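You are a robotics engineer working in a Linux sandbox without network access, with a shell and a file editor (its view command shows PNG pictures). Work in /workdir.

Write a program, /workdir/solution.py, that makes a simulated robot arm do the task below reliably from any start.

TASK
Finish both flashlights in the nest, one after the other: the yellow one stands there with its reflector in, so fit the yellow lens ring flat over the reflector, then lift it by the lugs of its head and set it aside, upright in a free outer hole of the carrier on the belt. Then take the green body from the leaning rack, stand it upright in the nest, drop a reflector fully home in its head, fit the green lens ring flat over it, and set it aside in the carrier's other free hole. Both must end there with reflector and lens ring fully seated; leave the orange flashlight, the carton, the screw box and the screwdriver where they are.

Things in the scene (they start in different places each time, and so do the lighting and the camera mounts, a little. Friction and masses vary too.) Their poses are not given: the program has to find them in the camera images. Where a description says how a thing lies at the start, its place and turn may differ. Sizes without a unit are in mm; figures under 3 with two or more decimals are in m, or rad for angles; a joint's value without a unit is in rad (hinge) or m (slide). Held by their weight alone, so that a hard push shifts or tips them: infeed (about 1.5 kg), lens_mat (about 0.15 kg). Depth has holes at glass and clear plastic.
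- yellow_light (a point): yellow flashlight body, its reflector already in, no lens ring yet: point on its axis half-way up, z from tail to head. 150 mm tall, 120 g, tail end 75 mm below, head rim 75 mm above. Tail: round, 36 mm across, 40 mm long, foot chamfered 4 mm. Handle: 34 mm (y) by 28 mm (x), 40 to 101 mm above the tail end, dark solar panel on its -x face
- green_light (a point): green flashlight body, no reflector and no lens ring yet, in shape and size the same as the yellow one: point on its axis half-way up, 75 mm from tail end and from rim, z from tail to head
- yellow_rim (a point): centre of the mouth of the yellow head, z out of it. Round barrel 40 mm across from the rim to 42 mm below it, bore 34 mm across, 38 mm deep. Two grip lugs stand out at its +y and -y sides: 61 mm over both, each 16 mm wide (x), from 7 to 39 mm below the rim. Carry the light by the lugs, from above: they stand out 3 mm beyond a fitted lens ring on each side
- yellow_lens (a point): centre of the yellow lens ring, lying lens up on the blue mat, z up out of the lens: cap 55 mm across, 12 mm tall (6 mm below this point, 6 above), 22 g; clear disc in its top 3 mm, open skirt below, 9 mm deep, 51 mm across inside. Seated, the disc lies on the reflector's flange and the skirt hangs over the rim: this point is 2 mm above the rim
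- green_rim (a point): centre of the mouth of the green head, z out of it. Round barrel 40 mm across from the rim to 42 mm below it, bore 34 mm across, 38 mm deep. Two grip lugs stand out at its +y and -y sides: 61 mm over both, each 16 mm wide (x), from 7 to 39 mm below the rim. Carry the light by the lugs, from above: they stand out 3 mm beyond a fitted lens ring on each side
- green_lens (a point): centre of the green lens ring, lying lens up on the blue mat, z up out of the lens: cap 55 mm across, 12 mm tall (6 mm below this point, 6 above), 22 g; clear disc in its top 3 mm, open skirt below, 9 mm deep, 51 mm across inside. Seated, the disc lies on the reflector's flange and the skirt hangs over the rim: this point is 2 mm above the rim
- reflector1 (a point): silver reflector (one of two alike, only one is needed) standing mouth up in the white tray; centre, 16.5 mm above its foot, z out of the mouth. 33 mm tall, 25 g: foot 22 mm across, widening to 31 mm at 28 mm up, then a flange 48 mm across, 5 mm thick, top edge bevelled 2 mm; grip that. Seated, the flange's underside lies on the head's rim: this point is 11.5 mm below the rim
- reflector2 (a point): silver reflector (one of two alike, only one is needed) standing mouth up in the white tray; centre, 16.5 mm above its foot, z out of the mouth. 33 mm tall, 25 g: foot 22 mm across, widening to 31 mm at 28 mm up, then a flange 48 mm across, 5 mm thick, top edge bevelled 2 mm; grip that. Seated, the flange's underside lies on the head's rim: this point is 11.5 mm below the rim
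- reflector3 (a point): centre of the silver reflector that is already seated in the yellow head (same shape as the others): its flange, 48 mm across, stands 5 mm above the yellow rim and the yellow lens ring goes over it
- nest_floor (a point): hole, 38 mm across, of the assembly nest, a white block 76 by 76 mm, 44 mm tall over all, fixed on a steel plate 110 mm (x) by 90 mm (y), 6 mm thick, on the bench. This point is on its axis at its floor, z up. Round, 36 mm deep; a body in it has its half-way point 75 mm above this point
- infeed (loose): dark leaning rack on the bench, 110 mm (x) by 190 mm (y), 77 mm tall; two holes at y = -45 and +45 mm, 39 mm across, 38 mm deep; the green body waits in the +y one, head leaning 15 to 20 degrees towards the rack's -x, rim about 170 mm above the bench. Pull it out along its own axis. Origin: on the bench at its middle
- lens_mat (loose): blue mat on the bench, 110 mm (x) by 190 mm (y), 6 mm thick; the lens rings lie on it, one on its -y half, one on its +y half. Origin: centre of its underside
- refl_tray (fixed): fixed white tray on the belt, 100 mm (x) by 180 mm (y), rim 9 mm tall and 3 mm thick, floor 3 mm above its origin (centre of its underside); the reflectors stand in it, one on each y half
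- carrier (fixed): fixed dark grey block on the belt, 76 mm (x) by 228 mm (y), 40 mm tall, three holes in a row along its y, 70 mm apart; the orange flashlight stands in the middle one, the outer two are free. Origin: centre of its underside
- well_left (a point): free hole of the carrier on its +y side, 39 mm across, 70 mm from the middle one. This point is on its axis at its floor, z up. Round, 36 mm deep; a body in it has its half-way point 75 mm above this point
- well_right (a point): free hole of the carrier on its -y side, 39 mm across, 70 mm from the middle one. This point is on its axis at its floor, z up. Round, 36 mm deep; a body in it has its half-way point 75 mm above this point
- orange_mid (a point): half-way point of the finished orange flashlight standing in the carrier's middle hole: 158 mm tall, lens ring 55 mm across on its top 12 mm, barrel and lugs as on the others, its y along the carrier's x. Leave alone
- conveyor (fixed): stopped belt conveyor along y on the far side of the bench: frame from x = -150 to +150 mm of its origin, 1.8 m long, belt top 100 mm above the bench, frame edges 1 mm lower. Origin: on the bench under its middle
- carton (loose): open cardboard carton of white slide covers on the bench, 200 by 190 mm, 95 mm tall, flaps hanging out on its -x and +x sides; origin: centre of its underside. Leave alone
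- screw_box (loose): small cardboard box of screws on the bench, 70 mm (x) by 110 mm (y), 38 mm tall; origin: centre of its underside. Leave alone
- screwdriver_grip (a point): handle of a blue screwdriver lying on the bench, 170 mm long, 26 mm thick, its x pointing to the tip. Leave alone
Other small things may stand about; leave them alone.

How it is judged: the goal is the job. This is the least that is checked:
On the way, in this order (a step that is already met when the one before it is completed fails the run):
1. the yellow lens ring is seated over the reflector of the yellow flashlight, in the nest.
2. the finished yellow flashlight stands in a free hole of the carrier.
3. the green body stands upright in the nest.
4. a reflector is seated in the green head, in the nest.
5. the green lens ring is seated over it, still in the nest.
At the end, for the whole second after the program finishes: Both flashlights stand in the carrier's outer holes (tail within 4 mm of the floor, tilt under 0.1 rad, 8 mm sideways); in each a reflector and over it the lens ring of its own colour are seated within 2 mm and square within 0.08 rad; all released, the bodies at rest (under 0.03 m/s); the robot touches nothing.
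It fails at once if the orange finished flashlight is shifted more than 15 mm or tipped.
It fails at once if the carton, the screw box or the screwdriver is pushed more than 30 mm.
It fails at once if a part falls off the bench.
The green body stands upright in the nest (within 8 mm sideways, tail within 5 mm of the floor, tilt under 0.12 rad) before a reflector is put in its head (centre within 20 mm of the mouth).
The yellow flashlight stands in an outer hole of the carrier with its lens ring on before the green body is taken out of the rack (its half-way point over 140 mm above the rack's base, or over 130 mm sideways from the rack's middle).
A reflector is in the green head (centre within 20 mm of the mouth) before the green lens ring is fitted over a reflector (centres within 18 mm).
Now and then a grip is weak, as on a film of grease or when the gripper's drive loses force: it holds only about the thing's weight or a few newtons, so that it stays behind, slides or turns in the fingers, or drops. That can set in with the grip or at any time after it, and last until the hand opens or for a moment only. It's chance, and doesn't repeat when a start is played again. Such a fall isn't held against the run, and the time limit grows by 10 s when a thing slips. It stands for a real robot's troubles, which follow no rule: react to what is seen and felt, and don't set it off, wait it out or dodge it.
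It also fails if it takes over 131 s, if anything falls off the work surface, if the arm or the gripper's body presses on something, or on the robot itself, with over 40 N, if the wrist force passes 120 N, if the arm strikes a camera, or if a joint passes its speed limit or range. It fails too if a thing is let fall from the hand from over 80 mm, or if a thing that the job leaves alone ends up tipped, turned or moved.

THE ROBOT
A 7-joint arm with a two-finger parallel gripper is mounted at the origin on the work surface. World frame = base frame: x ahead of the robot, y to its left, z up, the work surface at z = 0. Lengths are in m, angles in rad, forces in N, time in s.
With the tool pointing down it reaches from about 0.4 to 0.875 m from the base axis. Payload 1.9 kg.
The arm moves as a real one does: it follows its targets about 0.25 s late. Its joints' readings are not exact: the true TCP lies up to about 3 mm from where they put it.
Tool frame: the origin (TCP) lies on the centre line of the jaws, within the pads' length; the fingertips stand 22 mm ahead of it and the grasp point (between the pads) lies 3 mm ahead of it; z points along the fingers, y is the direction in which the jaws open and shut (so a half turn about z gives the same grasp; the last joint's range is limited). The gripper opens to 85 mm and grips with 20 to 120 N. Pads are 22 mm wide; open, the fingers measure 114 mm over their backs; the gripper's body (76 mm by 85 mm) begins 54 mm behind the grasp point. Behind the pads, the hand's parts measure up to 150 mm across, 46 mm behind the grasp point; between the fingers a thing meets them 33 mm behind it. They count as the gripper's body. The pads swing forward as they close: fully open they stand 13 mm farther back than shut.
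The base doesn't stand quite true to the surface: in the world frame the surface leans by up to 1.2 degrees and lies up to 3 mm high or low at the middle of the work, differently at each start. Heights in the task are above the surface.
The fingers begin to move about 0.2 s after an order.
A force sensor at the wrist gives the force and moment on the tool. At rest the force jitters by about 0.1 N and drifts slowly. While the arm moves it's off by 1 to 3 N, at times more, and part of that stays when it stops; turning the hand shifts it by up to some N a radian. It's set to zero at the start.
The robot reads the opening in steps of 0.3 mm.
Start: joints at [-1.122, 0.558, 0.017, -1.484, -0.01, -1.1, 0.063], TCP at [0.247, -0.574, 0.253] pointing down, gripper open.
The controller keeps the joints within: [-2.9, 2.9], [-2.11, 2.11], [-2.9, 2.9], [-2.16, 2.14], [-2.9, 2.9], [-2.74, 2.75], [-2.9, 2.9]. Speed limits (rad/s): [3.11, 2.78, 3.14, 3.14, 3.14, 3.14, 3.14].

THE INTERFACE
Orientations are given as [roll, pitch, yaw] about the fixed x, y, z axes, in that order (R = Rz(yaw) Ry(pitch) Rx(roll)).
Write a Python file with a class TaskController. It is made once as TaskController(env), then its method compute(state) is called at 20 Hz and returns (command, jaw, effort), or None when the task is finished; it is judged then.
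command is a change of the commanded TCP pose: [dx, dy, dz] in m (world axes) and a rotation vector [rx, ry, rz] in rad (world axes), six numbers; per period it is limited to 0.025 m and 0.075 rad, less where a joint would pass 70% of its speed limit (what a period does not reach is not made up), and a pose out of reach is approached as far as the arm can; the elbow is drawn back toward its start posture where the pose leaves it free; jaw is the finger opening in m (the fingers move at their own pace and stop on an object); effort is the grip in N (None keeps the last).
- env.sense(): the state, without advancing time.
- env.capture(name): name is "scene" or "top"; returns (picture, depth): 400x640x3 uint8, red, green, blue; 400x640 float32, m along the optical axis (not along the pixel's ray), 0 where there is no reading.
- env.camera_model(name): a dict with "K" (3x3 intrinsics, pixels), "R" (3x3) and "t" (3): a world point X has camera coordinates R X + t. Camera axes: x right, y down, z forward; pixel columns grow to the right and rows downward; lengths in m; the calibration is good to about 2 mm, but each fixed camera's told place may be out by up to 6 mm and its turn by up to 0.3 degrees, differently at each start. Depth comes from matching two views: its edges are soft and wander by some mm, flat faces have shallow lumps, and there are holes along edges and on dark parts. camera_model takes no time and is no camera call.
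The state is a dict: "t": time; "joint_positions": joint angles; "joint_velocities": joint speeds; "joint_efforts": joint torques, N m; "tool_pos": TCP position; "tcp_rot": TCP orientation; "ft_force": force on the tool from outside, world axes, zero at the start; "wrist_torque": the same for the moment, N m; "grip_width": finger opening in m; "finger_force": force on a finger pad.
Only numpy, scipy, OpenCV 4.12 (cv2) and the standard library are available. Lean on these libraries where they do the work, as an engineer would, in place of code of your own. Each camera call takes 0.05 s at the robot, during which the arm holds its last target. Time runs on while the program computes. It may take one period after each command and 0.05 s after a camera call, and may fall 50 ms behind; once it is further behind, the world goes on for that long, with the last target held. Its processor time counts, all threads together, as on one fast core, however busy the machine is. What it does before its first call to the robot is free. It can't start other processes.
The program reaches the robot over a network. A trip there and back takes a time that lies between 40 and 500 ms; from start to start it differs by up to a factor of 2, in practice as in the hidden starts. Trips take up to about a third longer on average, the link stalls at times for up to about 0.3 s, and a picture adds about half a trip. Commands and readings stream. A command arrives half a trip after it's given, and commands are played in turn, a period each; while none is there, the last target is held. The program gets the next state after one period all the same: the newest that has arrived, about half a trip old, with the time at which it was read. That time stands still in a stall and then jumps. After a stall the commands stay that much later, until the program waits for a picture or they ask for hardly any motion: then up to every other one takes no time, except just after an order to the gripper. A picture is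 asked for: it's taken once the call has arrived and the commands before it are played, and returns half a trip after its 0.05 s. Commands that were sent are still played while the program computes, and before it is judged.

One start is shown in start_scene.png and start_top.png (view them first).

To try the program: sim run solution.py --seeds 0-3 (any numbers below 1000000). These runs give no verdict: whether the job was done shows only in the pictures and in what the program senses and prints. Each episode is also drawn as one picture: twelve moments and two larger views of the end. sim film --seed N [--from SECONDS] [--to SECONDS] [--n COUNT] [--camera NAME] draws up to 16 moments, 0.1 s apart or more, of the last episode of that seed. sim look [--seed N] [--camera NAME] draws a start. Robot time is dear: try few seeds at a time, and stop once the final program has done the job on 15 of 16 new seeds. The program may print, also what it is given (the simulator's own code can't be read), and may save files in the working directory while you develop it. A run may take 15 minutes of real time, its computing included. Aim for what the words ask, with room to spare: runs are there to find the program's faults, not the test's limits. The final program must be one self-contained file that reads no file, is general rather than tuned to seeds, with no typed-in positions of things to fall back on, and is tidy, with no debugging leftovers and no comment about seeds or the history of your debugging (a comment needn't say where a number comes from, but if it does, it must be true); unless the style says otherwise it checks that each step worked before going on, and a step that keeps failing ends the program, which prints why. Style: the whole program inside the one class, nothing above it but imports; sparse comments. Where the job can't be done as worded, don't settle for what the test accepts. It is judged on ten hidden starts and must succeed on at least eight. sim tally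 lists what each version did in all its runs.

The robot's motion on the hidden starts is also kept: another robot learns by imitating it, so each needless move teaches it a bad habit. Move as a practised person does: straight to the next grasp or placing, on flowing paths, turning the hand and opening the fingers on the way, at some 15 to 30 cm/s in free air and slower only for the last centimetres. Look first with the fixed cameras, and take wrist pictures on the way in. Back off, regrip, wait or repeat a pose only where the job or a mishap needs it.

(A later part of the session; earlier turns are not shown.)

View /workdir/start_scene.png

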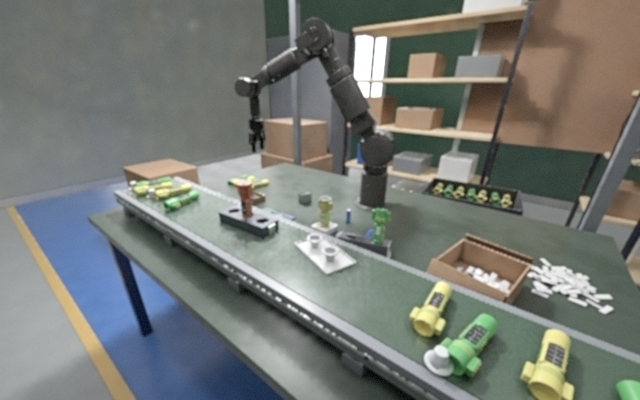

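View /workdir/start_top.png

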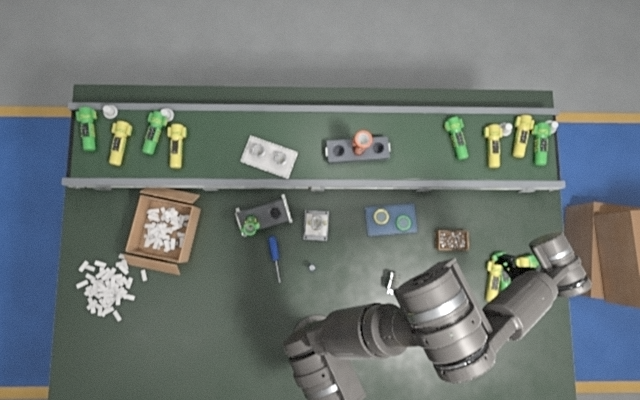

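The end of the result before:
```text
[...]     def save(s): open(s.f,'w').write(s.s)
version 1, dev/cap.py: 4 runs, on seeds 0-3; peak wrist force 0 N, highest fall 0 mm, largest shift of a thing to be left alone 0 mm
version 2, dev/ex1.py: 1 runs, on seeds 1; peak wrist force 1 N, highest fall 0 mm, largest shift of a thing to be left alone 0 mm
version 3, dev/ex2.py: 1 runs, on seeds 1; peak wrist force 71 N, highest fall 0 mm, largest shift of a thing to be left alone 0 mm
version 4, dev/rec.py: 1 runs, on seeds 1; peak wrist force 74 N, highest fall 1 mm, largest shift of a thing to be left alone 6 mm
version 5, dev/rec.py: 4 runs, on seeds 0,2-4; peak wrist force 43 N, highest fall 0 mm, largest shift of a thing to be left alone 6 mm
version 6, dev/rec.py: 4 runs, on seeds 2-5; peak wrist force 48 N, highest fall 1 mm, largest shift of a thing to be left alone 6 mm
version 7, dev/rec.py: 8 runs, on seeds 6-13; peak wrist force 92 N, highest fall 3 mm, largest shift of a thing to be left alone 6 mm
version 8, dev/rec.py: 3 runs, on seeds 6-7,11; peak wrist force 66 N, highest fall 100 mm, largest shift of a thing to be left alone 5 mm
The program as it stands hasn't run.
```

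```bash
cd /workdir && ls /tmp/out_*; grep -h -i -E "seed|alone|shift" /tmp/out_*.txt | head -60; sed -n 788,802p solution.py
```

```text
/tmp/out_6-13.txt
seed 6: ran (62.93 s, 1.07 s of it while the program computed)
seed 7: ran (63.04 s, 1.27 s of it while the program computed)
seed 8: ran (66.87 s, 1.39 s of it while the program computed)
seed 9: ran (61.53 s, 1.4 s of it while the program computed)
seed 10: ran (67.65 s, 0.94 s of it while the program computed)
seed 11: ran (64.38 s, 0.58 s of it while the program computed)
seed 12: ran (63.18 s, 0.78 s of it while the program computed)
seed 13: ran (68.84 s, 0.79 s of it while the program computed)
seed 6 drawn, picture: /workdir/pics/film_23_6.png
seed 7 drawn, picture: /workdir/pics/film_23_7.png
seed 8 drawn, picture: /workdir/pics/film_23_8.png
seed 9 drawn, picture: /workdir/pics/film_23_9.png
seed 10 drawn, picture: /workdir/pics/film_23_10.png
seed 11 drawn, picture: /workdir/pics/film_23_11.png
seed 12 drawn, picture: /workdir/pics/film_23_12.png
seed 13 drawn, picture: /workdir/pics/film_23_13.png
        c = self.robust_solve(np.c_[x[ok] - 0.5, y[ok], np.ones(ok.sum())], z[ok])
        rot = self.turn_to([-c[0], -c[1], 1], self.UP)
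        return self.pose([0.5, 0, 0] - rot @ [0.5, 0, c[2]], rot=rot)

    def outline(self, view, shape, T):
        """Points on the visible outline of convex parts, their pixels and outward normals."""
        hulls = []
        for part in self.shape[shape]:
            V = self.apply(T, part.V)
            uv = self.project(view, V)[0]
            i = cv2.convexHull(np.float32(uv), returnPoints=False)[:, 0]
            V, uv = V[np.r_[i, i[0]]], uv[np.r_[i, i[0]]]
            step = np.diff(uv, axis=0)
            length = np.hypot(*step.T) + 1e-9
            hulls.append((V, uv[:-1], np.c_[step[:, 1], -step[:, 0]] / length[:, None], np.r_[0, np.cumsum(length)]))
```

```bash
cd /workdir && head -70 /tmp/out_6-13.txt | cut -c1-260; grep -h -i "force" /tmp/out_6-13.txt | cut -c1-300; sim --help
```

```text
seed 6: ran (62.93 s, 1.07 s of it while the program computed)
  peaks (forces smoothed over 0.04 s; joint_speed as a share of its limit): {'wrist_N': 28.81, 'joint_speed': 0.59}
  printed:
    0.0 green [354.3 376.8 165.5] 18.81 [40 14 39 64 96]
    0.0 survey {'yellow': ([486.3, -41.4,   8. ]), 'reflector 1': ([ 666.3, -261.7,  103. ]), 'reflector 2': ([ 625.7, -178.6,  103. ]), 'yellow ring': ([ 388.6, -341. ,    6. ]), 'green ring': ([ 406.4, -428.5,    6. ]), 'green': ([402.6, 378.9,  23.6])} 10.0
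    0.0 room 12.48
    0.0 route 1 29.29 0.34
    4.8 hand [1.3 0.9 2.5] was [0.  0.  3.4] [85 40]
    6.4 hand [ 3.7 -1.4  2. ] was [1.2 0.9 2.8] [86 38]
    6.4 contents scene yellow 3.0 40.0 0.05
    6.6 picked yellow ring 53.8 24.65
    6.6 route 4 7.15 0.39
    10.3 hand [2.4 0.3 3.7] was [ 2.3 -0.2  2.7] [88 39]
    12.1 lower [ 0.1  0.3 -0. ] [-0.  0. -0.] give [0. 0. 0.] F [-0.2 -0.1 -0.1] at [ 0.1 -0.3  1.1] None
    12.1 placed yellow ring True
    14.3 hand [1.8 0.3 3.2] was [2.4 0.  3.2] [86 45]
    14.4 picked yellow 60.26 36.12
    14.4 route 67 -4.14 0.4
    18.7 hand [0.9 0.4 2.4] was [2.  0.2 3.2] [90 42]
    18.7 load [ 0.   1.7 -0. ]
    21.8 lower [-0.8 -0.1  0. ] [ 0.8 -0.1 -0. ] give [ 0.6 -0.6 -0. ] F [-0.   0.1 -0. ] at [ 0.6 -0.9  1.3] None
    21.8 placed yellow True
    22.1 route 4 7.19 0.38
    26.3 hand [ 0.1 -0.5  4.1] was [ 1.4 -0.   2.8] [95 52]
    26.3 contents scene yellow 18.0 46.0 0.98
    26.4 picked green 61.06 34.66
    26.4 route 9 3.0 0.48
    30.6 hand [1.5 1.1 2.6] was [1.9 0.2 3.2] [87 45]
    30.6 load [ 1.3  0.2 -0. ]
    33.5 lower [-0.2  0.1  0. ] [ 0.1 -0.6 -0. ] give [-0.3  0.1  0. ] F [-1.1  2.5  1. ] at [-0.  -0.4  1.1] None
    33.5 placed green True
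    33.9 room 18.25
    33.9 route 1 4.85 0.3
    37.4 hand [1.6 1.2 3.9] was [2.1 0.4 2.8] [90 43]
    37.4 contents scene yellow 18.0 46.0 0.98
    37.4 contents scene green 27.5 35.0 0.4
    37.6 picked reflector 1 46.0 25.27
    37.6 route 5 8.61 0.33
    41.8 lower [-0.1 -0.1  0. ] [-0.  0. -0.] give [0. 0. 0.] F [0.3 0.2 0.1] at [ 0.  -0.3  1.2] None
    41.8 placed reflector 1 True
    42.2 room 22.98
    42.2 route 4 -0.31 0.45
    45.9 hand [ 4.9 -1.8  3.8] was [ 2.5 -0.2  2.7] [86 38]
    45.9 contents scene yellow 18.0 46.0 0.98
    45.9 contents scene green 3.0 29.0 0.0
    46.0 picked green ring 53.8 23.02
    46.0 route 4 13.65 0.46
    50.4 lower [-0.1 -0.   0. ] [ 0. -0. -0.] give [0. 0. 0.] F [ 0.1  0.  -0.3] at [ 0.  -0.3  1.1] None
    50.4 placed green ring True
    52.7 hand [1.6 0.6 3.7] was [1.8 0.2 3.3] [86 42]
    52.7 contents scene yellow 17.5 46.0 0.98
    52.8 picked green 60.79 34.09
    52.8 route 5 -0.06 0.27
    56.4 hand [0.3 0.9 3.7] was [1.3 0.7 3.3] [91 38]
    56.4 load [-0.4 -1.1  0. ]
    59.2 lower [-0.3  0.1  0. ] [-0.5  0.1  0. ] give [0. 0. 0.] F [ 0.3 -0.1 -0.3] at [ 0.1 -0.3  1.3] None
    59.2 placed green True
    61.4 contents scene yellow 14.0 46.0 0.98
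    61.4 contents scene green 12.0 29.0 1.0
    Both flashlights stand finished in the carrier.
    key 2843
seed 7: ran (63.04 s, 1.27 s of it while the program computed)
  peaks (forces smoothed over 0.04 s; joint_speed as a share of its limit): {'wrist_N': 36.59, 'joint_speed': 0.51}
  printed:
    0.0 green [ 352.1 -252.3  167.5] 18.53 [86 31 43 65 89]
    0.0 survey {'yellow': ([470.7,  86.7,   8. ]), 'reflector 1': ([ 648.8, -176.4,  103. ]), 'reflector 2': ([ 639.1, -265.8,  103. ]), 'yellow ring': ([370.4, 257.5,   6. ]), 'green ring': ([393.6, 351.9,   6. ]), 'green': ([ 399.3, -258.6,   25.2])} -46.0
    0.0 room 24.16
    0.0 route 93 0.08 0.9
    6.8 hand [-1.1  2.5  2.3] was [0.  0.  1.2] [85 37]
    8.6 hand [-0.3  3.   3.1] was [-1.   2.4  2. ] [89 31]
  peaks (forces smoothed over 0.04 s; joint_speed as a share of its limit): {'wrist_N': 28.81, 'joint_speed': 0.59}
  peaks (forces smoothed over 0.04 s; joint_speed as a share of its limit): {'wrist_N': 36.59, 'joint_speed': 0.51}
  peaks (forces smoothed over 0.04 s; joint_speed as a share of its limit): {'wrist_N': 39.01, 'joint_speed': 0.47}
  peaks (forces smoothed over 0.04 s; joint_speed as a share of its limit): {'wrist_N': 59.6, 'joint_speed': 0.48}
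  peaks (forces smoothed over 0.04 s; joint_speed as a share of its limit): {'wrist_N': 24.8, 'joint_speed': 0.5}
  peaks (forces smoothed over 0.04 s; joint_speed as a share of its limit): {'wrist_N': 92.07, 'joint_speed': 0.44}
  peaks (forces smoothed over 0.04 s; joint_speed as a share of its limit): {'wrist_N': 33.67, 'joint_speed': 0.41}
  peaks (forces smoothed over 0.04 s; joint_speed as a share of its limit): {'wrist_N': 28.64, 'joint_speed': 0.44}
usage: sim [-h] {run,look,film,tally} ...

positional arguments:
  {run,look,film,tally}

options:
  -h, --help            show this help message and exit
```

```bash
cd /workdir && ls data pics | head -80; cat > /tmp/diff.py <<'E'
import pickle,sys,cv2,numpy as np
rows=[]
for key in sys.argv[2:]:
    d=pickle.load(open(f'/workdir/data/run_{key}.pkl','rb'))
    sh=[s for s in d['shots'] if s['name']==sys.argv[1]]
    a,b=sh[0]['shot'][0],sh[-1]['shot'][0]
    df=np.clip(128+3*(b.astype(int)-a),0,255).astype(np.uint8)
    rows.append(np.hstack([b,df])[...,::-1])
cv2.imwrite('/tmp/diff.png',cv2.resize(np.vstack(rows),None,fx=1.4,fy=1.4))
E
python3 /tmp/diff.py top 2843 2863 8014
```

View /tmp/diff.png

```text
data:
cap0.pkl
cap1.pkl
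cap2.pkl
cap3.pkl
ex1_7746557.pkl
ex2_8576981.pkl
run_0784.pkl
run_2034.pkl
run_2575.pkl
run_2716.pkl
run_2843.pkl
run_2863.pkl
run_3124.pkl
run_4299.pkl
run_5820.pkl
run_7146.pkl
run_7339.pkl
run_7833.pkl
run_8014.pkl
run_8374.pkl

pics:
a.png
b.png
film_11_0.png
film_11_2.png
film_11_3.png
film_11_4.png
film_15_2.png
film_15_3.png
film_15_4.png
film_15_5.png
film_23_10.png
film_23_11.png
film_23_12.png
film_23_13.png
film_23_6.png
film_23_7.png
film_23_8.png
film_23_9.png
film_26_11.png
film_26_6.png
film_26_7.png
film_5_1.png
film_6_1.png
film_7_1.png
g_scene.png
g_top.png
look_1.png
p.png
part_0_0.png
v0.png
v1.png
v2.png
v3.png
```

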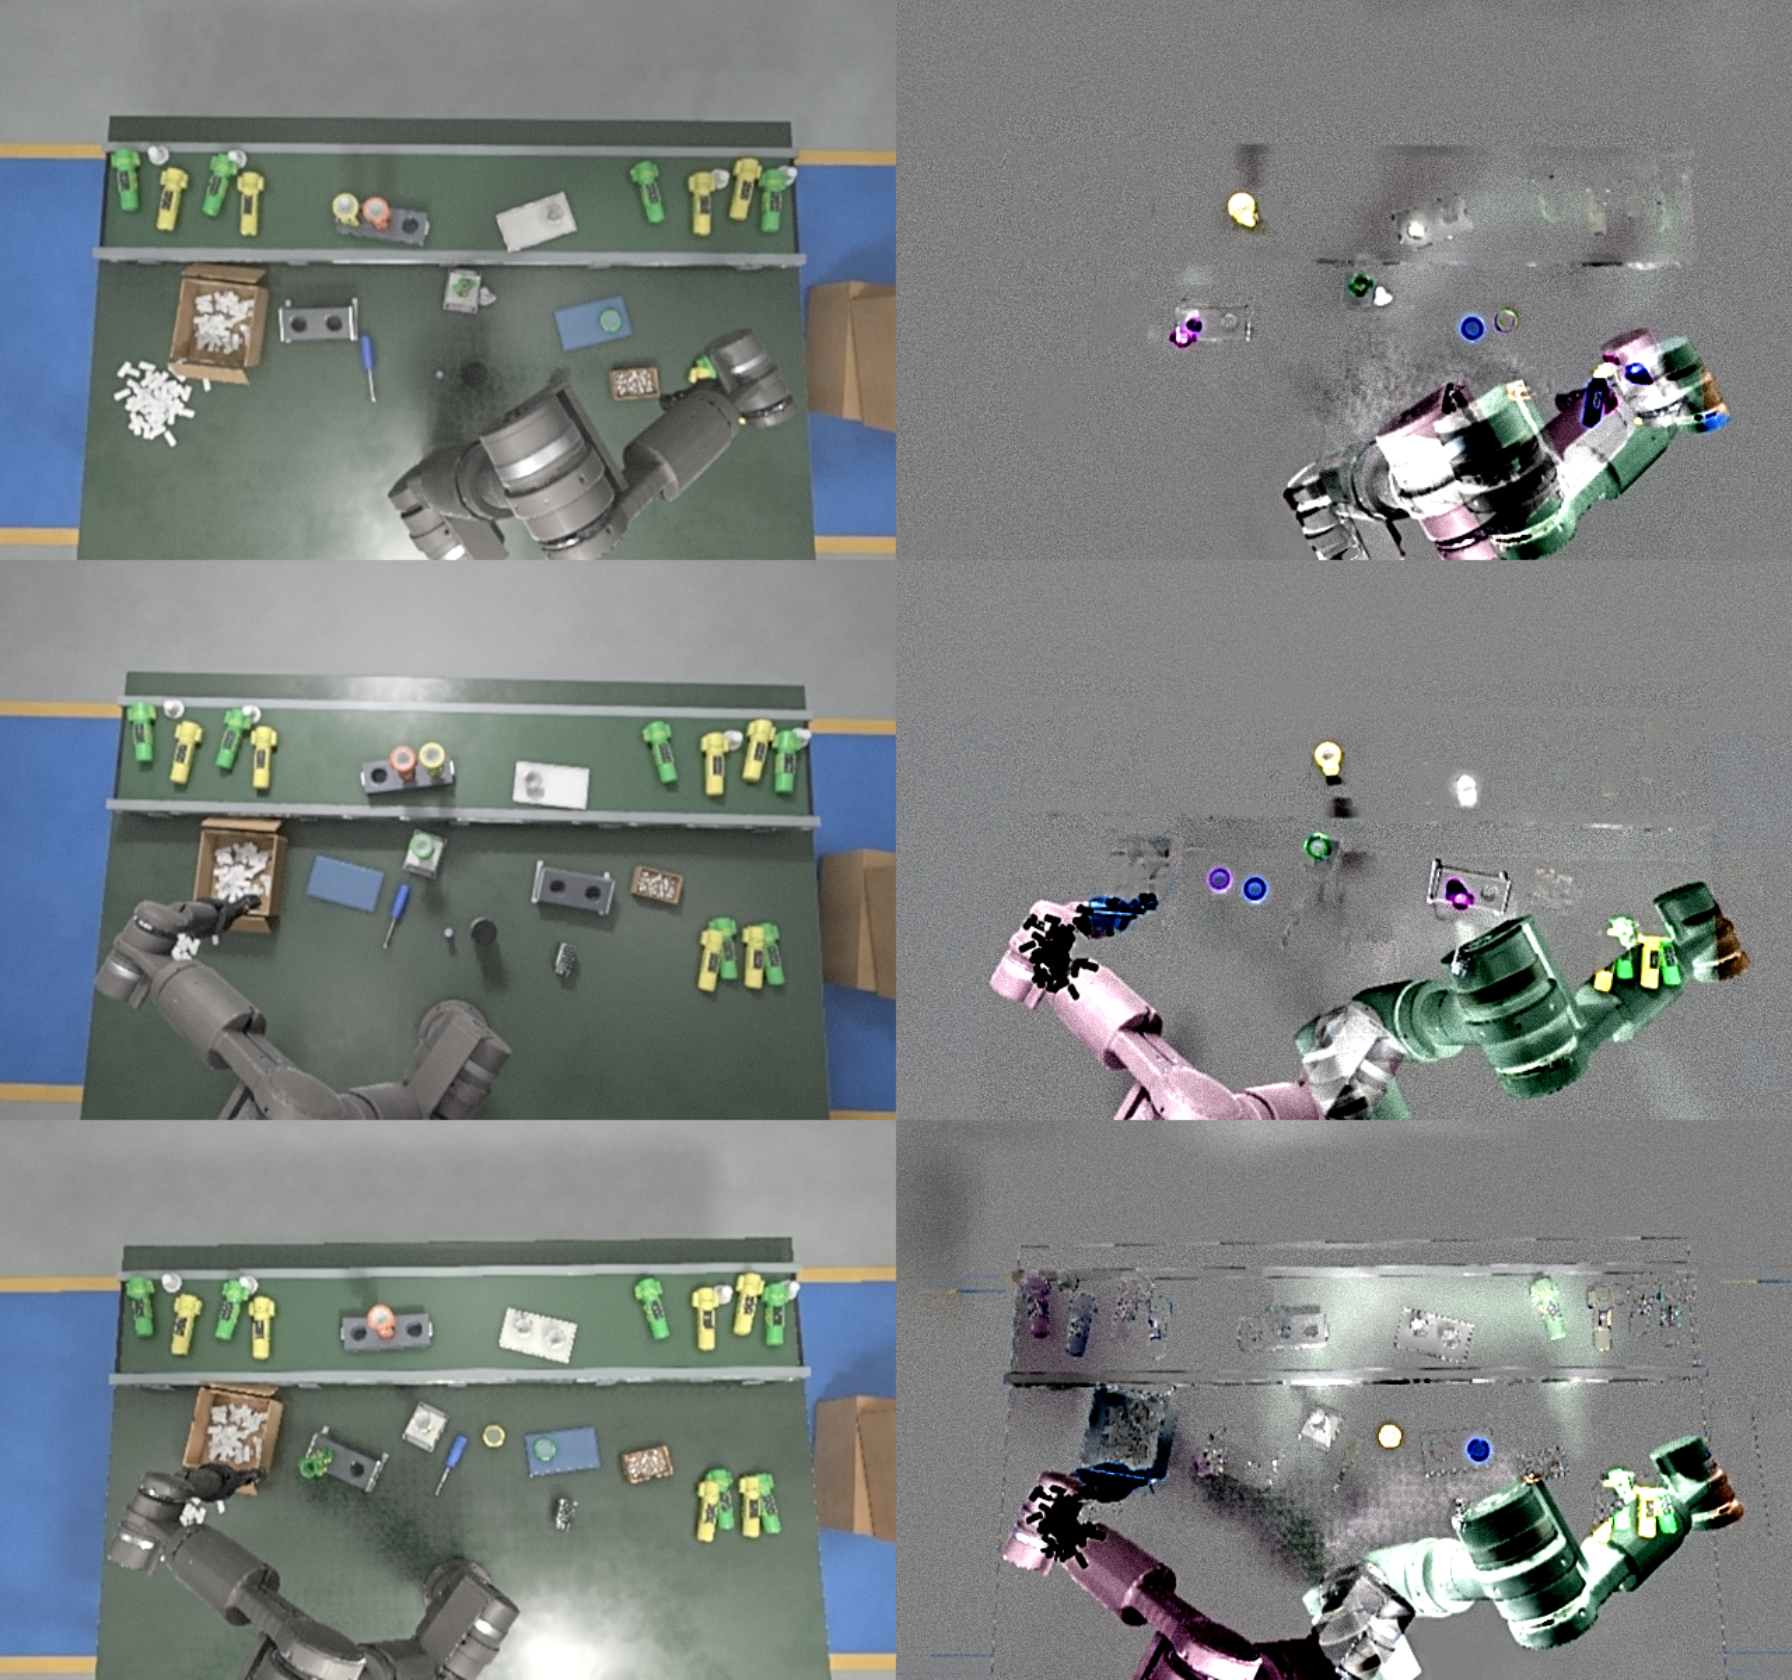

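```bash
cd /workdir && python3 /tmp/diff.py scene 7833 5820 8374 2716 2575
```

View /tmp/diff.png

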